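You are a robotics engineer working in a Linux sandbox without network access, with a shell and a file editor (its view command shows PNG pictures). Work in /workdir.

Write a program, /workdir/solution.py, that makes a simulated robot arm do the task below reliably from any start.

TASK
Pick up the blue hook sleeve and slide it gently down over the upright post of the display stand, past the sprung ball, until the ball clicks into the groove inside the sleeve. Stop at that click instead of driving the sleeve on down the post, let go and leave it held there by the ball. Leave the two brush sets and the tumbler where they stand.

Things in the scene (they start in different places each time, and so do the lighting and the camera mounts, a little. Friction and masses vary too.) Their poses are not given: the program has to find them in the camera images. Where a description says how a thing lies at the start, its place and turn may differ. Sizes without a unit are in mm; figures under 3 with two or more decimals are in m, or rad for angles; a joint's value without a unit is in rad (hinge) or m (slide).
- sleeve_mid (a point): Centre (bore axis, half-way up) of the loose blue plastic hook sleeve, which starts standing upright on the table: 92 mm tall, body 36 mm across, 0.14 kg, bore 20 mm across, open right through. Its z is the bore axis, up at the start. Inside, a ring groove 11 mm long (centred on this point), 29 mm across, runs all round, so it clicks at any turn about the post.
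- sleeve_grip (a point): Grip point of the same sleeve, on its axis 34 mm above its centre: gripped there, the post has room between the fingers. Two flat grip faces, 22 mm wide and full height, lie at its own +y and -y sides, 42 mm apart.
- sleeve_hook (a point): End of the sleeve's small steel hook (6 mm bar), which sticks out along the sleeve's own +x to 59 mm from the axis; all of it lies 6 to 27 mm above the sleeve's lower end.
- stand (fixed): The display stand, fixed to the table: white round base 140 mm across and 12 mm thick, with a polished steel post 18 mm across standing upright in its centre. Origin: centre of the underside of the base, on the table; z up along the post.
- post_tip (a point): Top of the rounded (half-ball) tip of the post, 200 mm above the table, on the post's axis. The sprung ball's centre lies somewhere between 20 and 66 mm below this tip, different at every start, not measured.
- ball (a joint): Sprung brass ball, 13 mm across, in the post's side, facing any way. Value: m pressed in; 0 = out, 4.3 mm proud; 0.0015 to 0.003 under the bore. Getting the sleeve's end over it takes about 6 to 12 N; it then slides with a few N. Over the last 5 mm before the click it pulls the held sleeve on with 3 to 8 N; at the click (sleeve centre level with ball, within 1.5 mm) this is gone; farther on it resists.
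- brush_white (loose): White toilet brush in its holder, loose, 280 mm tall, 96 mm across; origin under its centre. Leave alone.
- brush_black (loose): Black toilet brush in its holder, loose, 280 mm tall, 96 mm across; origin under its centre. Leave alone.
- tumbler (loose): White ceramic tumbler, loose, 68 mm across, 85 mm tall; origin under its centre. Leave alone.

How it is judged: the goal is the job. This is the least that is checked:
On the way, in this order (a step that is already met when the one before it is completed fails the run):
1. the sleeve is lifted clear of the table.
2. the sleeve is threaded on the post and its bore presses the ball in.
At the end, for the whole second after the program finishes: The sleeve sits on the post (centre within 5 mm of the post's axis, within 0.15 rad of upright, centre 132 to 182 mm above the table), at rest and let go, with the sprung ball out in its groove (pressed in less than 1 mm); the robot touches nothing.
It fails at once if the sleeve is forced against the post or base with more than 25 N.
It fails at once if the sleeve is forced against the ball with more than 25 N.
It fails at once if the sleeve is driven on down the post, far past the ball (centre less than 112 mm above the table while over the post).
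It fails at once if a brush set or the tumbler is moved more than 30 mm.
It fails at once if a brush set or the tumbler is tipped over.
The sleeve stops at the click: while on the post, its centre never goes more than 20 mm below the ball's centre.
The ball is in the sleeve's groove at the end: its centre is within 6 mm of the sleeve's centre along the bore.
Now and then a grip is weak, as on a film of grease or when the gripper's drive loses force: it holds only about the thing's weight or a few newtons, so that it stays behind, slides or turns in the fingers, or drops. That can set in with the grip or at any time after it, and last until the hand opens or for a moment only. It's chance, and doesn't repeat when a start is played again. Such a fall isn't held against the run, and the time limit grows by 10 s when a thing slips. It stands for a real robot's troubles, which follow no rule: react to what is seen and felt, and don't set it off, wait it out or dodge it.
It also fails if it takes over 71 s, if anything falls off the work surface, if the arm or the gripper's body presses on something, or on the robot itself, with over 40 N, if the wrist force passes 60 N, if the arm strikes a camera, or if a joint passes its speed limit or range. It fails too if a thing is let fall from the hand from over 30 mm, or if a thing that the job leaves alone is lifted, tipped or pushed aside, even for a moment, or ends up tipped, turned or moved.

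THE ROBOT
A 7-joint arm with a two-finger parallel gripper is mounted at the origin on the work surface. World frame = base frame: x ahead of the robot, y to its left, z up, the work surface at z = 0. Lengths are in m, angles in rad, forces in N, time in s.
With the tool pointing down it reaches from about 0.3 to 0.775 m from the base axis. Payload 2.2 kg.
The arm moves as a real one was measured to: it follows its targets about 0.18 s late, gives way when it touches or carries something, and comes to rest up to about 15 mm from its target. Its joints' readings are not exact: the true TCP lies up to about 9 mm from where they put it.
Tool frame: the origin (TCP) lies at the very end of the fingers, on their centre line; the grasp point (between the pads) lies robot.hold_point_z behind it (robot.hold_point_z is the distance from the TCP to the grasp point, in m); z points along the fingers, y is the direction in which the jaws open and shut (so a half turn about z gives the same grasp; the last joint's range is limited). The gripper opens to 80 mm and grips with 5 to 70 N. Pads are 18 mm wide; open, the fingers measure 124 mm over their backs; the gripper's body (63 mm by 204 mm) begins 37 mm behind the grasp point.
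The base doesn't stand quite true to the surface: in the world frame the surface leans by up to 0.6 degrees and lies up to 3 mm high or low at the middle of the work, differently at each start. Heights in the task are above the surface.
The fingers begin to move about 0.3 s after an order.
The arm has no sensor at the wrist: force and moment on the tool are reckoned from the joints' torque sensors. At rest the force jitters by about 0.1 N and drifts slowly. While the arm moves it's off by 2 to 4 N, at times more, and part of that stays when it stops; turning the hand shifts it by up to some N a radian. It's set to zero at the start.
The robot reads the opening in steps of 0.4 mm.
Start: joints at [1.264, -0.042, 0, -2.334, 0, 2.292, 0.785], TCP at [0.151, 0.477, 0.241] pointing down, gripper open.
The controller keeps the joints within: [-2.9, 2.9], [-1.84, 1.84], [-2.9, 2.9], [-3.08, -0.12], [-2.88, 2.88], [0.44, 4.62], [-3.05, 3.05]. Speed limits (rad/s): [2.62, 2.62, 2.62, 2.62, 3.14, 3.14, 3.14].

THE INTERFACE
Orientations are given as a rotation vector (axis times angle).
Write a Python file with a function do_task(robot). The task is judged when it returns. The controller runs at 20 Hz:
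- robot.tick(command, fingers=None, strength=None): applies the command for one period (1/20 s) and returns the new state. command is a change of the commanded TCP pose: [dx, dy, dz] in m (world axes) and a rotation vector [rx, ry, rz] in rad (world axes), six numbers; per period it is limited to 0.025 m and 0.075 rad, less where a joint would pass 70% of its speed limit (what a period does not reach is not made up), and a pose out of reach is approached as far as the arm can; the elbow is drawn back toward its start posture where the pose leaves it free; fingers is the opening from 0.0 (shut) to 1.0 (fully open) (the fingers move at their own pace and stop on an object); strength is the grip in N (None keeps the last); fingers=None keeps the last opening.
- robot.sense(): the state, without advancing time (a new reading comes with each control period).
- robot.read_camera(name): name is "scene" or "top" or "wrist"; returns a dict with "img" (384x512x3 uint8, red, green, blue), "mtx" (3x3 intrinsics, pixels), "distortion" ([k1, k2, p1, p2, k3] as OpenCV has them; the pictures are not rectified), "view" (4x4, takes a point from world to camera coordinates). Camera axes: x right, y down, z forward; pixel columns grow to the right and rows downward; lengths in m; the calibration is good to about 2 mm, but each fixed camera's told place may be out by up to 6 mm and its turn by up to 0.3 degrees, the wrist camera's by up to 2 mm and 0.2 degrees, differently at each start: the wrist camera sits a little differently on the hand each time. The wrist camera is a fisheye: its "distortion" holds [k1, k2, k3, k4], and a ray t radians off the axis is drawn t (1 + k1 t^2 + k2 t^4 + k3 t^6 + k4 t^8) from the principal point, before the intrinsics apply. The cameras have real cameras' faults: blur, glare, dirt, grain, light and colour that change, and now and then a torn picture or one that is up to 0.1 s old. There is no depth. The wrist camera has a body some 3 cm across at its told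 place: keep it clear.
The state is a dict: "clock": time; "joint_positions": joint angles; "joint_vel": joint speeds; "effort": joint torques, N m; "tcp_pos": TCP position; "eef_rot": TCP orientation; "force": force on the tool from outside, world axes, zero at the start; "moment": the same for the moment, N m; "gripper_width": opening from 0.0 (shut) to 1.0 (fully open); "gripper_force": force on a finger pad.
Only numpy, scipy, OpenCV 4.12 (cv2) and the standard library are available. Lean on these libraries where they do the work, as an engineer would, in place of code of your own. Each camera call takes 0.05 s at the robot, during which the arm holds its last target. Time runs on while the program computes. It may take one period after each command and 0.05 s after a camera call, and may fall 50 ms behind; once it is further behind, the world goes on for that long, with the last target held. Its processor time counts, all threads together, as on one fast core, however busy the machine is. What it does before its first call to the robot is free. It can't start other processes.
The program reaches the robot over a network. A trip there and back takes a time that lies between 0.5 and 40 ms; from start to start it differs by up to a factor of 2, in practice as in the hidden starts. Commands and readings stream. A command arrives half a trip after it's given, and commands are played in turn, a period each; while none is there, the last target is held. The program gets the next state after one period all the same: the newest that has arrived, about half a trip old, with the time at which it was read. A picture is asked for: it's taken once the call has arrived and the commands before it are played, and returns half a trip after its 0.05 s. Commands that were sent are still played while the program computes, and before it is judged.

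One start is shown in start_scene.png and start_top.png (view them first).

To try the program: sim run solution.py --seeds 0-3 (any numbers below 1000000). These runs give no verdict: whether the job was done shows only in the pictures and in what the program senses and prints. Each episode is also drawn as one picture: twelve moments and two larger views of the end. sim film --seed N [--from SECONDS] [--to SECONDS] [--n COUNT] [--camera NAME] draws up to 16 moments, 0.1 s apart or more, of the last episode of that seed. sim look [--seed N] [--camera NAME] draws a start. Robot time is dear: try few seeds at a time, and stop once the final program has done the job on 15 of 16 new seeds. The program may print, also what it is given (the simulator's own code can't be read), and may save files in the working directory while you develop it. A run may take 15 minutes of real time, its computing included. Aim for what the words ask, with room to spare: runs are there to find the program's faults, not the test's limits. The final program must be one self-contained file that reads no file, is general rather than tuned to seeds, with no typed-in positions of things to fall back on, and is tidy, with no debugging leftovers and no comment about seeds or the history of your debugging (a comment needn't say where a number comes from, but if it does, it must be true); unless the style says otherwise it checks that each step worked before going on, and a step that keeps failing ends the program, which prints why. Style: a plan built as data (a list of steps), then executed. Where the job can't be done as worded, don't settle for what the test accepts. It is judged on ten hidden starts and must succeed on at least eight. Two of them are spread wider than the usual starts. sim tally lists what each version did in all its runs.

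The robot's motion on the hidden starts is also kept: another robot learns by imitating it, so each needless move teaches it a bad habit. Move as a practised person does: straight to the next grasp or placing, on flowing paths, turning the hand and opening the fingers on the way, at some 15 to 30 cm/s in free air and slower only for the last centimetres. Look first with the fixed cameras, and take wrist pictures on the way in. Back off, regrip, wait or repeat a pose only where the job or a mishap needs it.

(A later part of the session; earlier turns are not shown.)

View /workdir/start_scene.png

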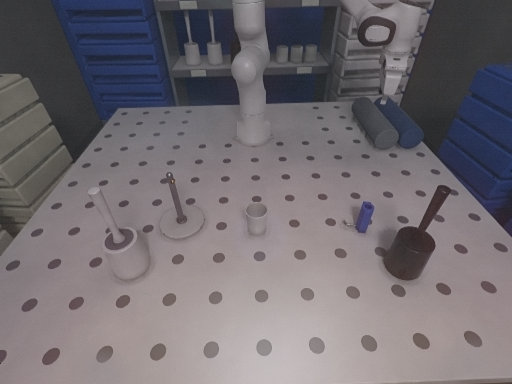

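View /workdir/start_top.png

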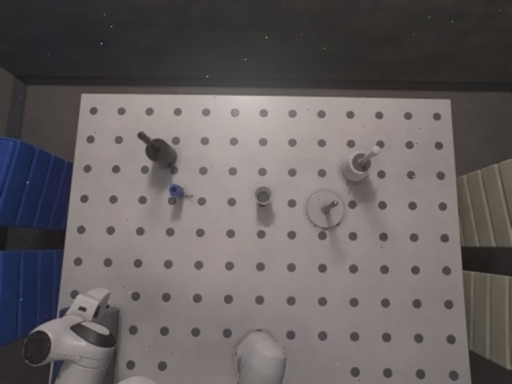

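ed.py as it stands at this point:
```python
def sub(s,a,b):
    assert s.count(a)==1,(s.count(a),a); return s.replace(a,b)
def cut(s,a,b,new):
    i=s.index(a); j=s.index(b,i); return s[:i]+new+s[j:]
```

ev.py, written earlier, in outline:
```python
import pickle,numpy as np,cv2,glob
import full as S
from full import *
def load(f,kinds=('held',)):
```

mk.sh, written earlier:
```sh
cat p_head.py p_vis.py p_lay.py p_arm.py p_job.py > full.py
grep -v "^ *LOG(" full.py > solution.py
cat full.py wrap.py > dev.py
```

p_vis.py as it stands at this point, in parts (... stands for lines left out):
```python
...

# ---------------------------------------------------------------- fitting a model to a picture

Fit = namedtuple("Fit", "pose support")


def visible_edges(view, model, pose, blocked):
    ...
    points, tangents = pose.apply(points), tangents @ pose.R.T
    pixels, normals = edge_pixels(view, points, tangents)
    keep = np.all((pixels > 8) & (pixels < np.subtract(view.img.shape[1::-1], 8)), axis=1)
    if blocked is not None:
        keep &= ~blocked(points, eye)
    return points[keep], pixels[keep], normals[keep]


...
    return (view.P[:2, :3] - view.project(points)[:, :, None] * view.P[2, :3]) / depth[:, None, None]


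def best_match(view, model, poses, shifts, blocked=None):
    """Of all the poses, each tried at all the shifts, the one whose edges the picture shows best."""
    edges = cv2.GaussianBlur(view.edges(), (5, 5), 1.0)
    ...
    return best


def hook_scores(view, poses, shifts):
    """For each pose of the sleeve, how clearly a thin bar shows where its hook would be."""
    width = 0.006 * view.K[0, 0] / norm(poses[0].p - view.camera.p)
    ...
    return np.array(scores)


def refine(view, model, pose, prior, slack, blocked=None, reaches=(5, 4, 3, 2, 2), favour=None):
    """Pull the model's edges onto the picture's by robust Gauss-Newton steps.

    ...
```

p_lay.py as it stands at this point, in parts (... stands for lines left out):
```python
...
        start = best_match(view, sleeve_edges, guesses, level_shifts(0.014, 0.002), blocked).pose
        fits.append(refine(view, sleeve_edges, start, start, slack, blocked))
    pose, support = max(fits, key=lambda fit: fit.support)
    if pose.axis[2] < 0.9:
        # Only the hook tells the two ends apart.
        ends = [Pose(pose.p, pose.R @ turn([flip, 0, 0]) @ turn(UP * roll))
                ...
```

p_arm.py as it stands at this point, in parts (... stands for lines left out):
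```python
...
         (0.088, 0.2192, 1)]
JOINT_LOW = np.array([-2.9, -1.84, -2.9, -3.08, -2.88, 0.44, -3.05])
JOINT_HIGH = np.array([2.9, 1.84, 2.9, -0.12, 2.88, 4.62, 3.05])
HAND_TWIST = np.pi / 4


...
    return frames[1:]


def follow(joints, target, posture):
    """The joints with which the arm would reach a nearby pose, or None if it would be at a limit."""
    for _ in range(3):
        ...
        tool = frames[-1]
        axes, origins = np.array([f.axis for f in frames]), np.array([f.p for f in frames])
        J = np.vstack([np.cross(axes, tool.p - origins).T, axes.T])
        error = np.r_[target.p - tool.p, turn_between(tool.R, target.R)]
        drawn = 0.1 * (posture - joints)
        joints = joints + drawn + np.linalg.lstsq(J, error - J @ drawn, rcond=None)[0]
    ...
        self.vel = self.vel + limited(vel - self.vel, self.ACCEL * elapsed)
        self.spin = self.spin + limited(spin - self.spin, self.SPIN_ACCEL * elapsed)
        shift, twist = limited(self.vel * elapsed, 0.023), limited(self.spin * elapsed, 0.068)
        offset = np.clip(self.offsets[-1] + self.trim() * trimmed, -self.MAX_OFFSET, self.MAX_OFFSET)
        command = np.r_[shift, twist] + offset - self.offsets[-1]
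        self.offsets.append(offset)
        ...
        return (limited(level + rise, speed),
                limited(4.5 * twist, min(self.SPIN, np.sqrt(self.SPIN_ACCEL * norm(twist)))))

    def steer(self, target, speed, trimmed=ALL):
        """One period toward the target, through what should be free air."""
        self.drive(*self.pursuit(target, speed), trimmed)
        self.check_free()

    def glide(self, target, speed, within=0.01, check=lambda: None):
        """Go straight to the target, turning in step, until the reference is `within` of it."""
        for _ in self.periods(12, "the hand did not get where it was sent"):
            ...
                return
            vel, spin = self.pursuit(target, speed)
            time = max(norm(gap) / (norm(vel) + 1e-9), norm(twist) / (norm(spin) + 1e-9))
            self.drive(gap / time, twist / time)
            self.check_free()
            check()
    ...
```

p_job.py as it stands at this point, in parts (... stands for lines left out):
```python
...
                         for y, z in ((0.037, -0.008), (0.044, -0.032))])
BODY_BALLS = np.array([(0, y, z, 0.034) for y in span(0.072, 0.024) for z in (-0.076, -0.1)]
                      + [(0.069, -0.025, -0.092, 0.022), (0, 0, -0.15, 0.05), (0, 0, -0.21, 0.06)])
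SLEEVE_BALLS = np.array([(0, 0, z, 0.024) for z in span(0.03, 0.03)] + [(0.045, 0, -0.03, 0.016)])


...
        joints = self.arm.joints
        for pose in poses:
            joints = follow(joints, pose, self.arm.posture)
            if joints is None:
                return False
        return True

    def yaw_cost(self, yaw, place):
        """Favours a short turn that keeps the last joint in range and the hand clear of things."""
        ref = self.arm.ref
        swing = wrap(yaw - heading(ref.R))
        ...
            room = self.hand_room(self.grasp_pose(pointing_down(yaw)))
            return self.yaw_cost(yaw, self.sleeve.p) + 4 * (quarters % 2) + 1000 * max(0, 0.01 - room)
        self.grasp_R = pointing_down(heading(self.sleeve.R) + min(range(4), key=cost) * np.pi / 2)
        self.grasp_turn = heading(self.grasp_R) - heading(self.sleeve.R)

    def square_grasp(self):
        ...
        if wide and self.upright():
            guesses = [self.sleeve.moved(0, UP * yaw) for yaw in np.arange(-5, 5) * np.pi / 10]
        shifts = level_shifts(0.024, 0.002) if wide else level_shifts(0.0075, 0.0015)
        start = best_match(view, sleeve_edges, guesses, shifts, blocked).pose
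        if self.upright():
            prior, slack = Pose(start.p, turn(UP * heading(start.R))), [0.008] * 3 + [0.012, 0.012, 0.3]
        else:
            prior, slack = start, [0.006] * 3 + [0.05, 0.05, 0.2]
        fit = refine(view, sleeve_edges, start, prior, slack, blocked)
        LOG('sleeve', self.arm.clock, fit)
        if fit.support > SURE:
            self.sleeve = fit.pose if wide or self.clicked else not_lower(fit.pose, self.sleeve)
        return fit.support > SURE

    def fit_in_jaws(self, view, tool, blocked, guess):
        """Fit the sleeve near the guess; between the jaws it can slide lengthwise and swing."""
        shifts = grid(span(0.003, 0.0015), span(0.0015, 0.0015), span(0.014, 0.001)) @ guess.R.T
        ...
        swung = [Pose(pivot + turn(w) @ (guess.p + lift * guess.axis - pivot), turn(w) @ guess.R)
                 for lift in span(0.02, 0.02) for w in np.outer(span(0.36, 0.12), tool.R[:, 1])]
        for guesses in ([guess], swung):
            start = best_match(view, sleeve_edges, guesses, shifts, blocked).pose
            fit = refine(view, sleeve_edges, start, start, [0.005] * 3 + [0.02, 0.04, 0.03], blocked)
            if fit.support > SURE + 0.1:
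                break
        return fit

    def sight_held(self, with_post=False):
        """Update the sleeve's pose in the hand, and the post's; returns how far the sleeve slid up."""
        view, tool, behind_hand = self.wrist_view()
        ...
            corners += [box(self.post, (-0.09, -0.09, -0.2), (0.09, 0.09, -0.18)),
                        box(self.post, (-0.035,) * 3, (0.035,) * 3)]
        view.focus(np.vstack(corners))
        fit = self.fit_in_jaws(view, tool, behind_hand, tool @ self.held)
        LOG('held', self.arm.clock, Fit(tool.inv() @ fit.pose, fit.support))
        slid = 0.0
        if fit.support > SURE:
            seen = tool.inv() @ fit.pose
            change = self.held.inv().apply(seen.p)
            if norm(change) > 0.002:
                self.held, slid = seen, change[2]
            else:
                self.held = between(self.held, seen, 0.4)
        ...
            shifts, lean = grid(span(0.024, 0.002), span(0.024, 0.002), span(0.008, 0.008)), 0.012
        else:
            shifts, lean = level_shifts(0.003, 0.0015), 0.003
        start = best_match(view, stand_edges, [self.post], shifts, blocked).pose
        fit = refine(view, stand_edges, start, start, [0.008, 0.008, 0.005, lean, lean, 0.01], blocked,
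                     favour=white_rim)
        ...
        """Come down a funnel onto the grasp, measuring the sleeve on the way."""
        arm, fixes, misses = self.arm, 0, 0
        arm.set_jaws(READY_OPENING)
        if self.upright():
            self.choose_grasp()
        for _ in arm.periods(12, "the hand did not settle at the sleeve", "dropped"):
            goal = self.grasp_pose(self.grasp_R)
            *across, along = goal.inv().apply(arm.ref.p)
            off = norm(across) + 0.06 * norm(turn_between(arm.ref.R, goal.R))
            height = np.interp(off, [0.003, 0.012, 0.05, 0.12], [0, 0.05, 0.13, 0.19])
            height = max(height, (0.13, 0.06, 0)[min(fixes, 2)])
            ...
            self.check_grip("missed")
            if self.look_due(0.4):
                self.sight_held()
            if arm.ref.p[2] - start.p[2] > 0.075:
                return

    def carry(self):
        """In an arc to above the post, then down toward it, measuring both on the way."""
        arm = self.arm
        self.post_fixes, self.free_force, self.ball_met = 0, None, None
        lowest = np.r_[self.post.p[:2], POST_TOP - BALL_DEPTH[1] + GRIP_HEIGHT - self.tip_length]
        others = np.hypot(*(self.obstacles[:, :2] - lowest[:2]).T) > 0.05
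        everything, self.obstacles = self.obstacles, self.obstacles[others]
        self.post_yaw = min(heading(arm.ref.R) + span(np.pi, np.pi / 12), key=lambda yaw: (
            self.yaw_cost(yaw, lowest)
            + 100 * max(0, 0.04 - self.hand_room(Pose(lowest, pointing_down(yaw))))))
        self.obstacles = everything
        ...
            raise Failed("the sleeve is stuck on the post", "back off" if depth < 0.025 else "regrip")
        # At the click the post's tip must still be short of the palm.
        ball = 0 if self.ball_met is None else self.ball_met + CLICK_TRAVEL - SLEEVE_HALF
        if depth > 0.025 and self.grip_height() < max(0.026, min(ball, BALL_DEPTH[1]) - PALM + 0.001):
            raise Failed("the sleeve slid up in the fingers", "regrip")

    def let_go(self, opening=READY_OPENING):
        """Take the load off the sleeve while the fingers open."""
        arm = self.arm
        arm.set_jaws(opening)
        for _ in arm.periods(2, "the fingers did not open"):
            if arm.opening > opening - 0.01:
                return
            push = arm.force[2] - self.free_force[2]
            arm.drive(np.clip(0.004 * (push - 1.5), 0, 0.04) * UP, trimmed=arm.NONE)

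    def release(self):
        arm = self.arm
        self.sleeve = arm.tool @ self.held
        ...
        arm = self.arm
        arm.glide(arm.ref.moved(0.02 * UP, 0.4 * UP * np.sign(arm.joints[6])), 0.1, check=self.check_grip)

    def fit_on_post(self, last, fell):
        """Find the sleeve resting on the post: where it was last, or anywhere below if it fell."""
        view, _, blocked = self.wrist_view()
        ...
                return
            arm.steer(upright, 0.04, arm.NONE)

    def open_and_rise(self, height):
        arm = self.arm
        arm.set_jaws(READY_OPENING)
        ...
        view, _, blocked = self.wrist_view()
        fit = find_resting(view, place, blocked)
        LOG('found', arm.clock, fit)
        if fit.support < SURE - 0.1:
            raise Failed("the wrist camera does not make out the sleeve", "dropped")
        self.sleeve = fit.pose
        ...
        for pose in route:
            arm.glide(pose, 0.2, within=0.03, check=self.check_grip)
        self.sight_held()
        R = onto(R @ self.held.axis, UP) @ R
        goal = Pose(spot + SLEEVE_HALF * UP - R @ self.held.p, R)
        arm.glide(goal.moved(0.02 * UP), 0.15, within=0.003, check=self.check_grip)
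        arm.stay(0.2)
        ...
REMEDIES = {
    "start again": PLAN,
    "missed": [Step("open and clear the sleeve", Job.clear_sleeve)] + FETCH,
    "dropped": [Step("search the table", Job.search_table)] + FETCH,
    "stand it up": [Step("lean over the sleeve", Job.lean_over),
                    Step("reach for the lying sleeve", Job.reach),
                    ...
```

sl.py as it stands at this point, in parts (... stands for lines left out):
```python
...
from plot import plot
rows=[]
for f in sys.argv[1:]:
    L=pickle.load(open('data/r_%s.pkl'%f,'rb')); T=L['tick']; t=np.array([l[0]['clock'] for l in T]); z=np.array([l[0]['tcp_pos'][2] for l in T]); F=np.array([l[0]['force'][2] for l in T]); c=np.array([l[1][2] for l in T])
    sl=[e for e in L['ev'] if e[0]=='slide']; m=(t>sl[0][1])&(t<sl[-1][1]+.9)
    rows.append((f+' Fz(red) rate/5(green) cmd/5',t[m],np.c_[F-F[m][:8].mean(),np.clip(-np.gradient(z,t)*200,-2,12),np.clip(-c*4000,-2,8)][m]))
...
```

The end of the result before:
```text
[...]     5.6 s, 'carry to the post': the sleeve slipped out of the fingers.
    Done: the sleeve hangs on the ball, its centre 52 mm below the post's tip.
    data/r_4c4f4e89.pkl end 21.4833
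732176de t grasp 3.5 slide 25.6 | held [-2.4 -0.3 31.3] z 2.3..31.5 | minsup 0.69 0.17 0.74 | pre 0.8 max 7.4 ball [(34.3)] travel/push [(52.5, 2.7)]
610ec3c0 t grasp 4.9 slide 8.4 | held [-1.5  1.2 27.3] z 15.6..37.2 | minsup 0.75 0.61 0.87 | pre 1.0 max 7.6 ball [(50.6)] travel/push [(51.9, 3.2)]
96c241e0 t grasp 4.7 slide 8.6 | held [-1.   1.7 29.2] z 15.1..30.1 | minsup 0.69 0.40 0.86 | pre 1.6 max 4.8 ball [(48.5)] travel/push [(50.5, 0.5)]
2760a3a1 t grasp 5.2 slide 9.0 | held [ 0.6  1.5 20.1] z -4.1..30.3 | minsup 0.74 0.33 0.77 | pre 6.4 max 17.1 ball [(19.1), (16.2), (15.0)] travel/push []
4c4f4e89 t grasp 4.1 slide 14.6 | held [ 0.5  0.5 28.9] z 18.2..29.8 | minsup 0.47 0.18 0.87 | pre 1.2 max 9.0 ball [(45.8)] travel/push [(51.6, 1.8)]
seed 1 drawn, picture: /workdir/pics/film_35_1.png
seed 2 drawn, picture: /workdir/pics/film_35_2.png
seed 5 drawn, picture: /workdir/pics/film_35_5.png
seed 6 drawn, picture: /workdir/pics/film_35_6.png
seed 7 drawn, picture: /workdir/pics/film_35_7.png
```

```bash
cd /workdir; python3 an.py data/r_732176de.pkl | sed -n 6,32p; echo; python3 an.py data/r_4c4f4e89.pkl | sed -n 6,22p; echo;  python3 an.py data/r_96c241e0.pkl | sed -n 18,36p; echo; python3 an.py data/r_2760a3a1.pkl 10 17| sed -n 20,50p
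```

View /workdir/pics/film_35_1.png

View /workdir/pics/w.png

View /workdir/pics/p.png

```text
grasp 3.525 0.041 [-0.1  0.  29. ] ax[-0.013  0.   ] yaw -0.00 
held 3.975 [-1.5 -0.3 28.8] ax[-0.021 -0.013] yaw -0.01 sup 0.77
held 4.725 [-1.5 -0.3 28.3] ax[-0.015 -0.009] yaw -0.01 sup 0.79
held 5.433 [ 4.6  1.1 21.2] ax[-0.267  0.008] yaw -0.02 sup 0.17
blue 6.333 [0.415 0.261 0.   ] 0.739
blue 6.542 [0.415 0.261 0.   ] 0.737
found 8.500 [431.7 224.1  23.4] ax[-0.206  0.978] yaw 0.21 sup 0.84
sleeve 10.425 [433.1 218.6  18.5] ax[-0.21   0.977] yaw 0.21 sup 0.82
sleeve 10.725 [433.9 218.3  19.2] ax[-0.218  0.975] yaw 0.22 sup 0.78
sleeve 11.025 [431.2 221.8  21.2] ax[-0.216  0.976] yaw 0.22 sup 0.73
sleeve 11.333 [430.9 222.6  22.7] ax[-0.229  0.973] yaw 0.23 sup 0.69
grasp 12.533 0.034 [-20.5  -0.    5.6] ax[0.824 0.   ] yaw 1.57 
held 14.583 [-18.7  -0.7   2.3] ax[0.82  0.006] yaw 1.58 sup 0.68
sleeve 18.342 [439.8 240.3  43. ] ax[0.021 0.022] yaw 0.16 sup 0.86
sleeve 18.642 [439.7 239.1  43.1] ax[0.015 0.019] yaw 0.16 sup 0.84
sleeve 18.950 [439.7 238.2  43.3] ax[0.013 0.017] yaw 0.16 sup 0.76
sleeve 19.250 [441.8 240.3  40.4] ax[ 0.001 -0.008] yaw 0.18 sup 0.74
sleeve 19.550 [443.6 241.3  42.7] ax[-0.003 -0.002] yaw 0.18 sup 0.74
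sleeve 19.858 [443.9 242.2  44.2] ax[0.005 0.001] yaw 0.16 sup 0.80
sleeve 20.158 [444.9 243.2  46.2] ax[-0.003  0.01 ] yaw 0.17 sup 0.84
sleeve 20.467 [445.1 243.7  46.5] ax[-0.006  0.011] yaw 0.18 sup 0.83
sleeve 20.767 [444.7 244.   47.3] ax[-0.007  0.013] yaw 0.17 sup 0.76
grasp 21.925 0.041 [-0.6 -0.  29.6] ax[-0.004 -0.   ] yaw 0.00 
held 22.375 [-2.  -0.3 31.1] ax[-0.024  0.002] yaw -0.01 sup 0.77
held 23.125 [-2.1 -0.4 30.9] ax[-0.015  0.004] yaw -0.02 sup 0.81
held 23.875 [-2.3 -0.3 31.3] ax[-0.015  0.005] yaw -0.02 sup 0.78
held 24.283 [-2.4 -0.3 31.4] ax[-0.016  0.006] yaw -0.03 sup 0.78

grasp 4.133 0.041 [-1.7 -0.  28.9] ax[ 0.024 -0.   ] yaw -3.14 
held 4.583 [-1.2  0.3 29.1] ax[ 0.018 -0.003] yaw 3.13 sup 0.77
held 5.333 [ 9.  -0.3 18.2] ax[-0.295 -0.012] yaw -3.10 sup 0.18
blue 6.183 [0.576 0.219 0.   ] 0.840
blue 6.392 [0.576 0.219 0.   ] 0.830
found 7.800 [575.6 203.6  52.3] ax[0.019 0.006] yaw 0.02 sup 0.51
sleeve 8.100 [575.5 203.6  56.3] ax[0.011 0.012] yaw 0.02 sup 0.47
sleeve 8.400 [579.1 204.1  43. ] ax[-0.011  0.002] yaw -1.02 sup 0.76
sleeve 8.708 [578.3 206.1  45.7] ax[-0.013  0.004] yaw -1.02 sup 0.69
sleeve 9.008 [577.8 207.4  47.5] ax[-0.017  0.001] yaw -1.01 sup 0.69
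sleeve 9.308 [576.9 208.   48.7] ax[-0.014  0.002] yaw -1.00 sup 0.73
sleeve 9.617 [576.1 208.7  50. ] ax[-0.015 -0.   ] yaw -1.02 sup 0.81
grasp 10.767 0.041 [-0.1  0.  29.6] ax[0.006 0.   ] yaw 3.14 
held 11.167 [ 0.1  0.6 29.8] ax[ 0.003 -0.018] yaw 3.13 sup 0.77
held 11.875 [ 0.6  0.3 28.9] ax[ 0.017 -0.016] yaw 3.13 sup 0.82
held 12.625 [ 0.4  0.5 29. ] ax[ 0.012 -0.016] yaw 3.13 sup 0.82
held 13.275 [ 0.4  0.5 29. ] ax[ 0.012 -0.014] yaw 3.13 sup 0.84

held 8.242 [-0.7  0.9 28.4] ax[0.021 0.009] yaw 3.14 sup 0.78
post 8.242 [ 463.6 -276.3  191.4] ax[0.017 0.006] yaw -0.00 sup 0.93 -0.045
held 8.542 [-0.8  0.9 28.5] ax[0.02  0.009] yaw 3.14 sup 0.80
post 8.542 [ 463.7 -275.7  192.3] ax[0.017 0.005] yaw -0.00 sup 0.91 -0.025
held 9.042 [-0.7  0.9 28.4] ax[0.02  0.009] yaw 3.14 sup 0.77
post 9.042 [ 464.1 -275.2  192. ] ax[0.017 0.004] yaw -0.00 sup 0.94 -0.011
held 9.500 [-0.5  0.3 15.1] ax[-0.205  0.   ] yaw 3.11 sup 0.40
regrip 10.850 [ 460.9 -271.7  190.6] ax[-0.01   0.074] yaw -0.85 sup 0.87
grasp 12.517 0.041 [-0.1 -0.  28.2] ax[-0. -0.] yaw -3.14 
held 12.517 [-0.8  1.7 29. ] ax[-0.007 -0.005] yaw 3.12 sup 0.79
held 13.017 [-1.1  1.8 29.4] ax[-0.007 -0.005] yaw 3.12 sup 0.76
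held 13.475 [-1.   1.8 29.2] ax[-0.006 -0.005] yaw 3.12 sup 0.79
held 13.925 [-1.   1.8 29.2] ax[-0.005 -0.006] yaw 3.12 sup 0.80
ball 13.925 0.049
held 14.383 [-1.   1.7 29.1] ax[-0.003 -0.007] yaw 3.12 sup 0.82
held 14.883 [-1.2  1.9 29.6] ax[-0.006 -0.005] yaw 3.11 sup 0.77
held 15.342 [-1.   1.8 29.4] ax[-0.007 -0.006] yaw 3.12 sup 0.76
held 15.792 [-0.9  1.8 29.2] ax[-0.007 -0.005] yaw 3.11 sup 0.77
held 16.250 [-0.8  1.8 29.3] ax[-0.01  -0.006] yaw 3.11 sup 0.80

held 9.333 [ 1.   0.9 27.5] ax[0.021 0.01 ] yaw 3.13 sup 0.78
post 9.333 [529.7 246.6 200.5] ax[-0.006  0.007] yaw 0.00 sup 0.99 -0.009
held 9.783 [ 0.9  1.  27.6] ax[0.02  0.009] yaw 3.13 sup 0.76
held 10.242 [ 1.1  0.9 27.4] ax[0.02  0.008] yaw 3.13 sup 0.76
held 10.592 [ 1.   1.  27.4] ax[0.022 0.01 ] yaw 3.13 sup 0.71
ball 10.592 0.019
held 11.042 [ 1.7  0.9 30.3] ax[0.147 0.003] yaw 3.09 sup 0.56
held 11.500 [5.2 0.8 9.2] ax[ 0.154 -0.008] yaw 3.08 sup 0.63
regrip 12.300 [527.8 245.  227.8] ax[-0.005 -0.082] yaw -1.31 sup 0.68
grasp 13.700 0.040 [-0.1  0.  28.6] ax[-0.001 -0.   ] yaw -3.14 
held 13.700 [0.3 1.8 3.2] ax[-0.113 -0.012] yaw 3.10 sup 0.45
held 14.158 [ 0.3  1.8 -4.1] ax[-0.14  -0.008] yaw 3.09 sup 0.50
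held 14.658 [0.3 1.7 0.7] ax[-0.137 -0.01 ] yaw 3.11 sup 0.53
held 15.117 [-0.7  2.5  3.5] ax[-0.14   0.002] yaw 3.12 sup 0.44
held 15.567 [-0.2  2.4  1.7] ax[-0.138  0.   ] yaw 3.11 sup 0.44
held 16.067 [ 0.4  1.7 -0. ] ax[-0.145 -0.013] yaw 3.10 sup 0.45
held 16.525 [ 0.4  1.8 -2. ] ax[-0.142 -0.009] yaw 3.10 sup 0.44
held 17.975 [ 1.3  1.1 -3.3] ax[-0.144 -0.005] yaw -3.13 sup 0.46
post 17.975 [530.3 245.8 200.5] ax[-0.002  0.003] yaw 0.00 sup 0.99 -0.008
held 18.283 [ 1.1  1.2 -3.8] ax[-0.152 -0.004] yaw -3.13 sup 0.43
post 18.283 [530.9 244.9 200.9] ax[-0. -0.] yaw 0.00 sup 0.97 -0.013
held 18.783 [ 1.2  1.5 -3.1] ax[-0.143  0.009] yaw -3.14 sup 0.54
post 18.783 [531.  244.6 200.7] ax[-0.001 -0.001] yaw 0.00 sup 0.98 -0.020
held 19.283 [ 0.7  1.5 -0. ] ax[-0.125 -0.003] yaw 3.13 sup 0.42
post 19.283 [530.9 244.6 201.2] ax[-0.002 -0.002] yaw 0.00 sup 0.98 -0.010
held 19.742 [-1.3  1.8 21.9] ax[-0.136  0.005] yaw 3.13 sup 0.39
held 20.242 [-2.6  1.9 24. ] ax[-0.141  0.015] yaw -3.13 sup 0.39
held 20.500 [-0.5  1.6 20. ] ax[-0.122  0.002] yaw 3.14 sup 0.33
ball 20.500 0.016
held 21.000 [-0.5  1.5 20.6] ax[-0.123 -0.001] yaw 3.14 sup 0.34
held 21.500 [-0.5  1.6 20.7] ax[-0.125  0.007] yaw 3.14 sup 0.42
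```

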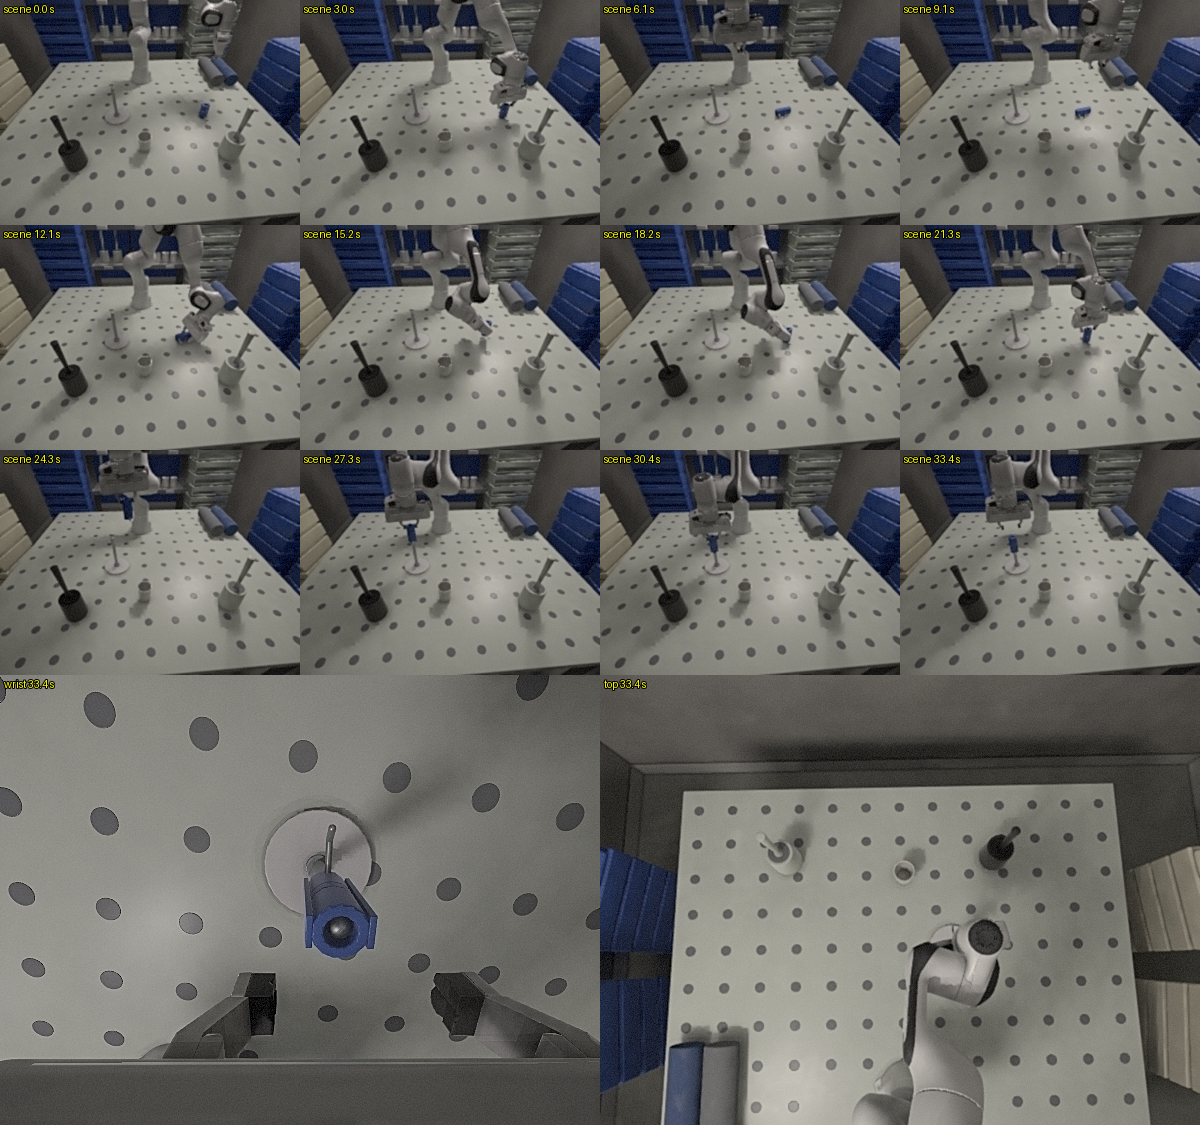

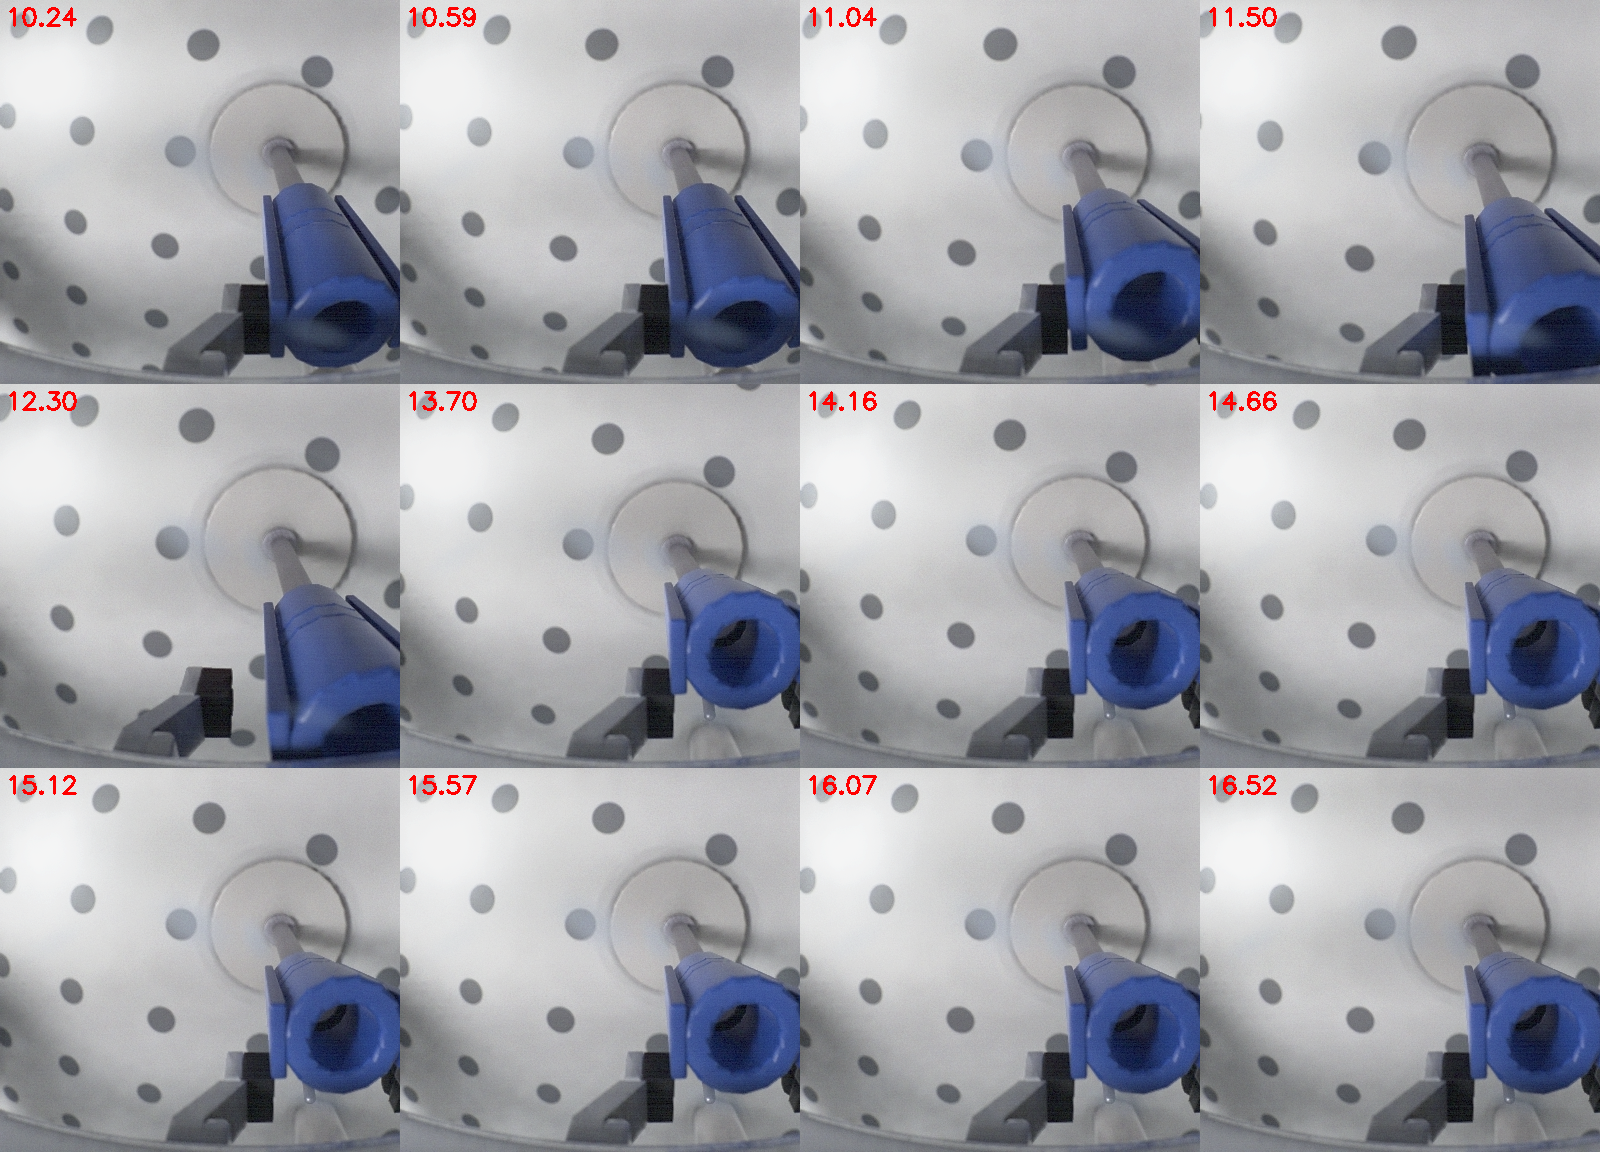

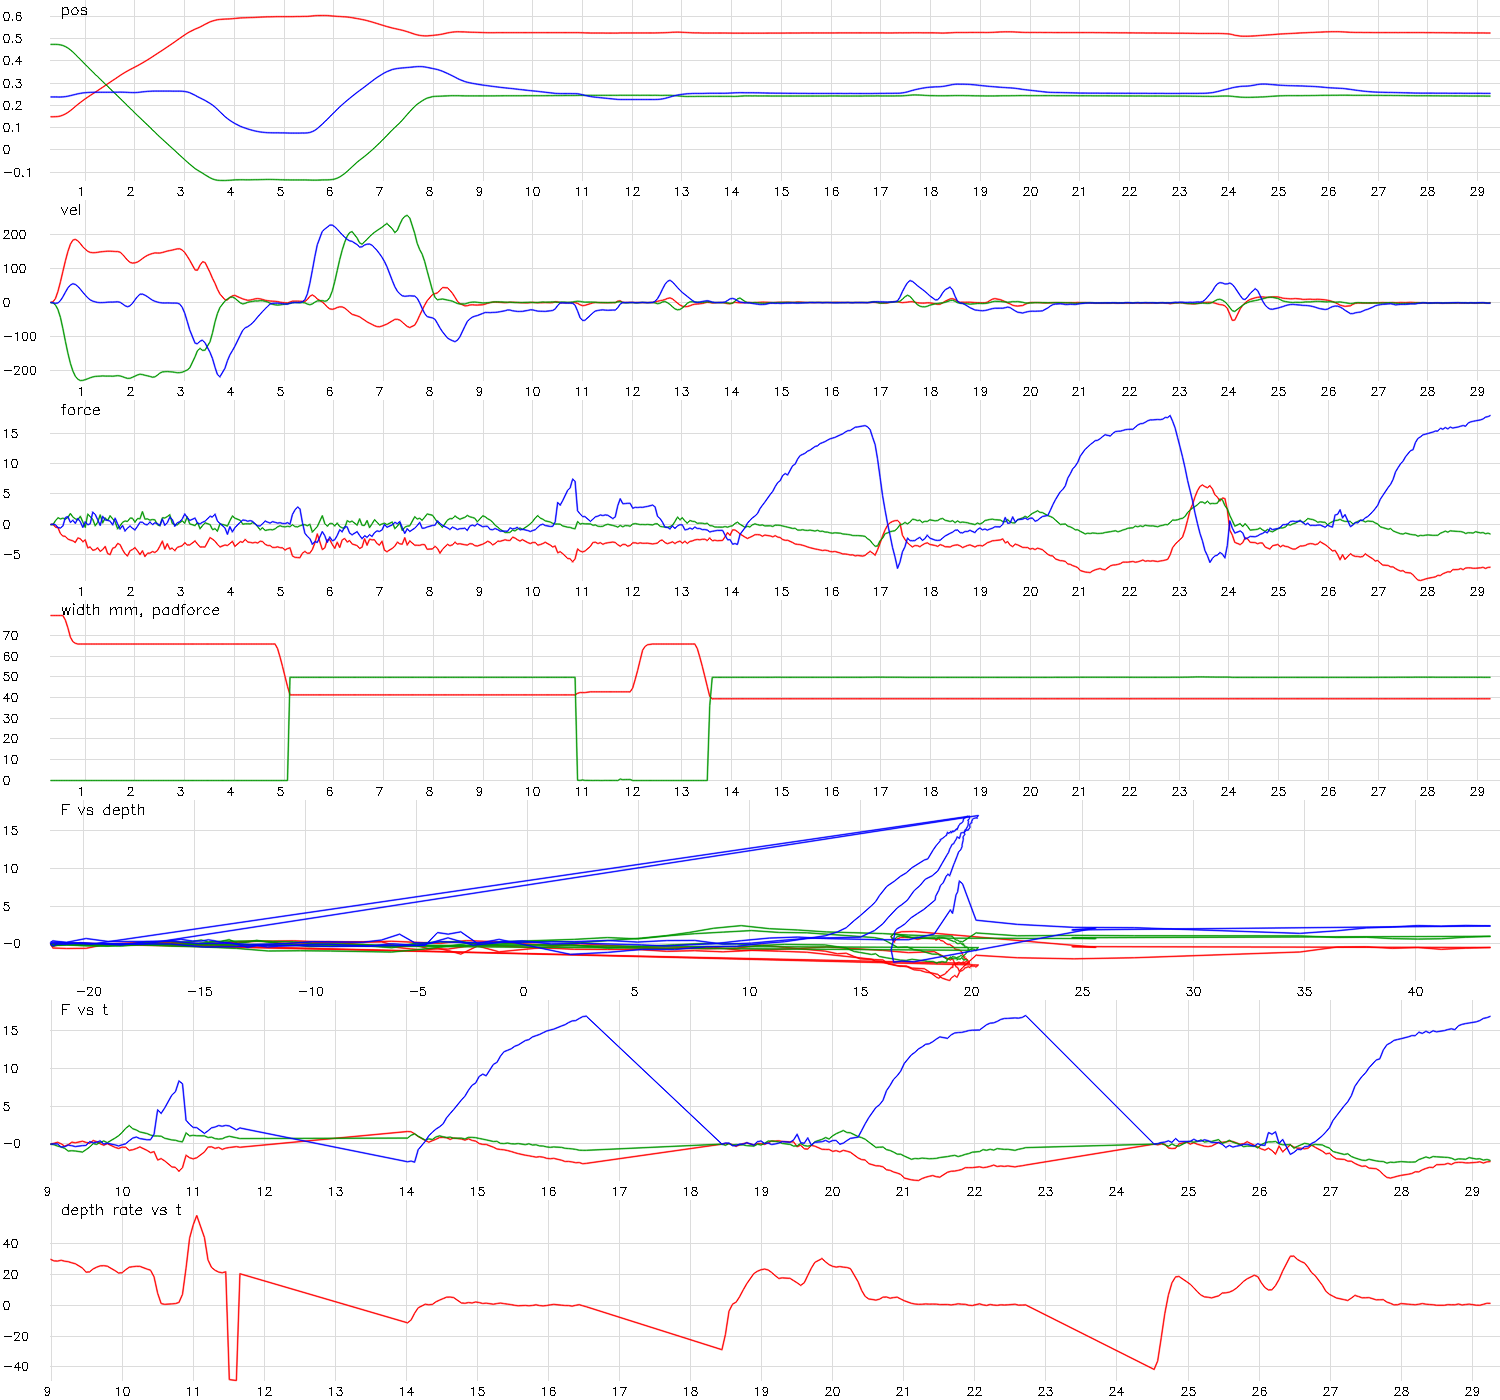

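```bash
cd /workdir; python3 - <<'E'
from ed import *
s=open('p_vis.py').read()
s=cut(s,"def best_match(","def hook_scores",'''def matches(view, model, poses, shifts, blocked, blur=1.0):
    """The poses, each at the shift where the picture shows its edges best; the best one first."""
    edges = cv2.GaussianBlur(view.edges(), (0, 0), blur)
    found = []
    for pose in poses:
        points, _, normals = visible_edges(view, model, pose, blocked)
        scores = np.zeros(len(shifts))
        if len(points) >= 30:
            pixels = view.project(points.astype(np.float32) + shifts[:, None].astype(np.float32))
            scores = edge_strength(edges, pixels, normals.astype(np.float32)).mean(axis=1)
        found.append(Fit(pose.moved(shifts[scores.argmax()]), scores.max()))
    return [fit.pose for fit in sorted(found, key=lambda fit: -fit.support)]


def best_of(fits, enough=0.72):
    """The best of the fits, which are only worked out until one is good enough."""
    best = Fit(None, -1.0)
    for fit in fits:
        best = max(best, fit, key=lambda f: f.support)
        if best.support > enough:
            break
    return best


''')
s=sub(s,'Fit = namedtuple("Fit", "pose support")','Fit = namedtuple("Fit", "pose support")\nNEAR, FAR = (5, 4, 3, 2, 2), (12, 9, 6, 4, 3, 2, 2)     # pixels searched across an edge, step by step')
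s=sub(s,"blocked=None, reaches=(5, 4, 3, 2, 2), favour","blocked, reaches=NEAR, favour")
s=sub(s,"    if blocked is not None:\n        keep &= ~blocked(points, eye)\n","    if blocked is not None:\n        keep &= ~blocked(points, eye)\n")
open('p_vis.py','w').write(s)

s=open('p_lay.py').read()
s=cut(s,"    fits = []\n","    if pose.axis[2] < 0.9:","""    pose, support = best_of((
        refine(view, sleeve_edges, start, start, [0.007] * 3 + [lean, lean, 0.3], blocked)
        for guesses, lean in ((standing, 0.012), (lying, 0.08))
        for start in matches(view, sleeve_edges, guesses, level_shifts(0.022, 0.002), blocked)[:3]), 1.0)
""")
open('p_lay.py','w').write(s)

s=open('p_arm.py').read()
s=cut(s,"def follow(","        error = np.r_",'''def jacobian(frames):
    axes, origins = np.array([f.axis for f in frames]), np.array([f.p for f in frames])
    return np.vstack([np.cross(axes, frames[-1].p - origins).T, axes.T])


def follow(joints, target, posture):
    """The joints with which the arm would reach a nearby pose, or None if it would be at a limit."""
    for _ in range(3):
        frames = link_frames(joints)
        tool, J = frames[-1], jacobian(frames)
''')
s=sub(s,"HAND_TWIST =","JOINT_SPEED = np.array([2.62] * 4 + [3.14] * 3)\nHAND_TWIST =")
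s=sub(s,"        offset = np.clip(self.offsets","""        rates = np.linalg.lstsq(jacobian(link_frames(self.joints)), np.r_[shift, twist] / DT, rcond=None)[0]
        excess = max(1.0, np.abs(rates / JOINT_SPEED).max() / 0.58)     # the controller would cut it short
        shift, twist = shift / excess, twist / excess
        offset = np.clip(self.offsets""")
s=sub(s,"within=0.01, check=lambda: None):","within=0.01, check=lambda: None, trimmed=ALL):")
s=sub(s,"self.drive(gap / time, twist / time)","self.drive(gap / time, twist / time, trimmed)")
s=sub(s,"""    def steer(self, target, speed, trimmed=ALL):""","""    def steer(self, target, speed, trimmed=ALL):""")
open('p_arm.py','w').write(s)

s=open('p_job.py').read()
s=cut(s,"        start = best_match(view, sleeve_edges, guesses, shifts, blocked).pose\n        if self.upright()","        LOG('sleeve'","""        if self.upright():
            lean, prior = 0.012, lambda start: Pose(start.p, turn(UP * heading(start.R)))
        else:
            lean, prior = 0.05, lambda start: start
        fit = best_of(refine(view, sleeve_edges, start, prior(start), [0.008] * 3 + [lean, lean, 0.3], blocked)
                      for start in matches(view, sleeve_edges, guesses, shifts, blocked)[:2])
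""")
s=cut(s,"    def fit_in_jaws(","    def sight_held",'''    def fit_in_jaws(self, view, tool, blocked):
        """Fit the held sleeve where it was; failing that, slid and swung between the jaws."""
        guess, slack = tool @ self.held, [0.005] * 3 + [0.02, 0.05, 0.03]
        shifts = grid(span(0.003, 0.0015), span(0.0015, 0.0015), span(0.014, 0.001)) @ guess.R.T
        start = matches(view, sleeve_edges, [guess], shifts, blocked)[0]
        fit = refine(view, sleeve_edges, start, start, slack, blocked)
        if fit.support > 0.62:
            return fit
        view.focus(box(guess, (-0.06, -0.06, -0.07), (0.06, 0.06, 0.07)))
        swung = [guess.moved(lift * guess.axis, swing * tool.R[:, 1])
                 for lift in span(0.018, 0.018) for swing in span(0.4, 0.08)]
        shifts = grid(span(0.02, 0.002), [0.0], span(0.009, 0.003)) @ tool.R.T
        wide = best_of(refine(view, sleeve_edges, start, start, slack, blocked, FAR)
                       for start in matches(view, sleeve_edges, swung, shifts, blocked, blur=2.5)[:4])
        return wide if wide.support > fit.support + 0.03 else fit

''')
s=sub(s,"self.fit_in_jaws(view, tool, behind_hand, tool @ self.held)","self.fit_in_jaws(view, tool, behind_hand)")
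s=sub(s,"if norm(change) > 0.002:","if norm(change) > 0.002 or seen.axis @ self.held.axis < np.cos(0.04):")
s=sub(s,"self.held, slid = seen, change[2]","self.held, slid = seen, change[2] * (abs(change[2]) > 0.002)")
s=sub(s,"best_match(view, stand_edges, [self.post], shifts, blocked).pose","matches(view, stand_edges, [self.post], shifts, blocked)[0]")
s=sub(s,"""        self.grasp_turn = heading(self.grasp_R)""","""        if self.hand_room(self.grasp_pose(self.grasp_R)) < -0.012:
            raise Failed("there is no room for the hand at the sleeve")
        self.grasp_turn = heading(self.grasp_R)""")
s=sub(s,"""            if joints is None:
                return False
""","""            if joints is None:
                return False
            forearm = link_frames(joints)[4]
            if min(self.room(forearm, FOREARM_BALLS), forearm.p[2] - FOREARM_BALLS[0, 3]) < margin:
                return False
""")
s=sub(s,"SLEEVE_BALLS =","FOREARM_BALLS = np.array([(0, 0.03, z, 0.085) for z in (0, -0.08, -0.16)])      # in link 5's frame\nSLEEVE_BALLS =")
s=sub(s,"""            if arm.ref.p[2] - start.p[2] > 0.075:""","""            if self.grip_height() > SLEEVE_HALF:
                raise Failed("the sleeve is sliding out of the fingers", "put back")
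            if arm.ref.p[2] - start.p[2] > 0.075:""")
s=cut(s,"        if depth > 0.025 and self.grip_height()","    def release",'''        if depth > 0.011 and self.grip_height() < max(0.028, min(ball, BALL_DEPTH[1]) - PALM + 0.001):
            raise Failed("the sleeve slid up in the fingers", "regrip")
        if (self.arm.tool @ self.held).axis @ self.post.axis < np.cos(0.1):
            raise Failed("the sleeve turned in the fingers", "regrip" if depth > 0.011 else "back off")

    def ease_off(self):
        """One period of rising, as far as the sleeve still pushes back."""
        push = self.arm.force[2] - self.free_force[2]
        self.arm.drive(np.clip(0.004 * (push - 1.5), 0, 0.04) * UP, trimmed=self.arm.NONE)
        self.arm.usual_force = self.arm.force
        return push

    def let_go(self, opening=READY_OPENING):
        self.arm.set_jaws(opening)
        for _ in self.arm.periods(2, "the fingers did not open"):
            self.ease_off()
            if self.arm.opening > opening - 0.006:
                return

''')
s=sub(s,"""        arm = self.arm
        arm.usual_force = arm.force
        arm.glide(arm.ref.moved((max(0, self.depth(arm.ref)) + 0.04) * UP), 0.08, check=self.check_grip)
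""","""        arm = self.arm
        for _ in range(30):
            if self.ease_off() < 3:
                break
        arm.glide(arm.ref.moved((max(0, self.depth(arm.tool)) + 0.04) * UP), 0.08,
                  check=lambda: self.check_grip("regrip"), trimmed=arm.NONE)
""")
s=cut(s,"    def fit_on_post(","    def open_and_rise",'''    def find_on_post(self, fell):
        """Find the sleeve resting on the post: where it was last, or anywhere below if it fell."""
        was = self.post.p[2] - self.sleeve.apply(-SLEEVE_HALF * UP)[2]
        depths = np.arange(max(was, 0.018), 0.125, 0.014) if fell else [max(was - 0.003, 0.012)]
        leans = [np.r_[lean, 0] for lean in grid(span(0.32, 0.08), span(0.32, 0.08)) if norm(lean) < 0.35]
        guesses = []
        for depth in depths:
            for lean in (lean for lean in leans if norm(lean) * (depth - POST_R) < 0.0035):
                R = turn(lean) @ turn(UP * heading(self.sleeve.R))
                guesses.append(Pose(self.post.p - depth * UP + SLEEVE_HALF * R[:, 2], R))
        shifts = grid(span(0.004, 0.002), span(0.004, 0.002), span(0.008, 0.002))
        for _ in range(2):
            self.arm.stay(0.15)
            view, _, blocked = self.wrist_view()
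            starts = matches(view, sleeve_edges, guesses, shifts, blocked, blur=2.0)[:3]
            starts = matches(view, sleeve_edges, [start.moved(0, yaw * start.axis) for start in starts
                                                  for yaw in span(1.5 if fell else 0.3, 0.3)],
                             shifts / 2, blocked, blur=2.0)[:4]
            fit = best_of(refine(view, sleeve_edges, start, start, [0.005] * 3 + [0.05, 0.05, 0.2], blocked, FAR)
                          for start in starts)
            LOG('regrip', self.arm.clock, fit)
            if fit.support > SURE:
                self.sleeve = fit.pose
                yaw = heading(self.sleeve.R)
                yaw += np.pi / 2 * round(wrap(self.post_yaw - yaw) / (np.pi / 2))
                self.grasp_R = onto(UP, self.sleeve.axis) @ pointing_down(yaw)
                return True
        return False

    def regrip(self):
        """Leave the sleeve resting on the post, take it again at its grip point and right it."""
        arm = self.arm
        self.sleeve, fell = arm.tool @ self.held, arm.opening < 0.03
        if self.free_force is None:
            self.free_force = arm.force
        if fell:                    # it may be past the ball's edge already, so the click may come early
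            self.slide_speed = 0.012
        self.let_go(READY_OPENING if fell else 0.056)
        if not self.find_on_post(fell):
            raise Failed("the sleeve is not on the post", "dropped")
        arm.glide(self.grasp_pose(self.grasp_R), 0.08, within=0.002)
        if self.find_on_post(fell=False):       # it may have leant over meanwhile
            arm.glide(self.grasp_pose(self.grasp_R), 0.08, within=0.002)
        self.grip("regrip")
        self.sight_held()
        self.post_yaw = heading(arm.ref.R)
        arm.glide(self.over_post(self.depth(arm.tool) - 0.001), 0.04, within=0.001, trimmed=arm.NONE)
        arm.stay(0.25)

''')
s=cut(s,"        R = onto(R @ self.held.axis, UP) @ R\n        goal = Pose(spot","\n\n# ------",'''        self.set_down(spot)

    def put_back(self):
        self.set_down(self.sleeve.p - SLEEVE_HALF * UP)

    def set_down(self, spot):
        arm = self.arm
        R = onto(arm.ref.R @ self.held.axis, UP) @ arm.ref.R
        goal = Pose(spot + SLEEVE_HALF * UP - R @ self.held.p, R)
        arm.glide(goal.moved(0.015 * UP), 0.15, within=0.003, check=lambda: self.check_grip("missed"))
        arm.stay(0.2)
        self.free_force = arm.force
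        while arm.force[2] - self.free_force[2] < 4 and arm.ref.p[2] > goal.p[2] - 0.016:
            arm.drive(-0.025 * UP, trimmed=arm.LEVEL)
        stood = arm.tool @ self.held
        self.sleeve = Pose(np.r_[stood.p[:2], max(stood.p[2], SLEEVE_HALF - 0.005)], turn(UP * heading(stood.R)))
        self.let_go()
        arm.glide(arm.ref.moved(-0.06 * arm.ref.axis + 0.04 * UP), 0.15, within=0.02)
''')
s=sub(s,'''    "dropped": [''','''    "put back": [Step("put the sleeve back", Job.put_back)] + FETCH,
    "dropped": [''')
s=sub(s,"if fit.support < SURE - 0.1:","if fit.support < SURE:")
open('p_job.py','w').write(s)
E
sh mk.sh; grep -n best_match full.py; cat > t6.py <<'E'
from ev import *
import time
class J(Job):
    def __init__(s): s.tip_length=.0088
for f,t0,t1 in (('2760a3a1',10.5,15),('610ec3c0',11,12)):
    D=[d for d in load('data/r_%s.pkl'%f) if t0<d[0]<t1]; j=J(); j.held=D[0][4]
    for t,v,tool,bl,h in D:
        if t>13.6 and t<13.8: j.held=D[0][4]
        a=time.time(); ft=j.fit_in_jaws(v,tool,bl); h=tool.inv()@ft.pose; print(f,t,h.p*1e3,h.axis,round(ft.support,2),round(time.time()-a,2))
        if ft.support>SURE: j.held=h
for f in ('4c4f4e89','732176de'):
    t,v,tool,bl,P=load('data/r_%s.pkl'%f,('found',))[0]; a=time.time(); ft=find_resting(v,P.p*(1,1,0)+(.01,.02,0),bl); print(ft.pose.p,ft.pose.axis,heading(ft.pose.R),ft.support,time.time()-a)
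E
python3 t6.py
```

```text
2760a3a1 10.5917 [ 0.98   0.964 27.431] [ 0.023  0.01  -1.   ] 0.73 0.08
2760a3a1 11.0417 [ 7.355  0.33  19.77 ] [ 0.176 -0.003 -0.984] 0.76 0.23
2760a3a1 11.5 [7.831 0.363 4.957] [ 0.171 -0.017 -0.985] 0.77 0.06
2760a3a1 13.7 [ 8.636  1.185 31.053] [ 0.239 -0.008 -0.971] 0.69 0.31
2760a3a1 14.1583 [ 8.901  1.296 31.259] [ 0.229 -0.01  -0.973] 0.67 0.08
2760a3a1 14.6583 [ 8.484  1.395 31.499] [ 0.232 -0.013 -0.973] 0.68 0.06
610ec3c0 11.0083 [-1.456  1.26  27.175] [ 0.002 -0.01  -1.   ] 0.82 0.04
610ec3c0 11.3667 [-1.539  1.245 27.104] [ 0.006 -0.01  -1.   ] 0.8 0.04
610ec3c0 11.825 [ 1.712  0.279 17.997] [ 0.072 -0.01  -0.997] 0.77 0.2
[0.579 0.202 0.044] [-0.008  0.001  1.   ] 2.0776163651380433 0.6601307189542484 0.26558589935302734
[0.432 0.224 0.024] [-0.206  0.978 -0.032] 0.20876088087678896 0.8175675675675675 0.24787473678588867
```

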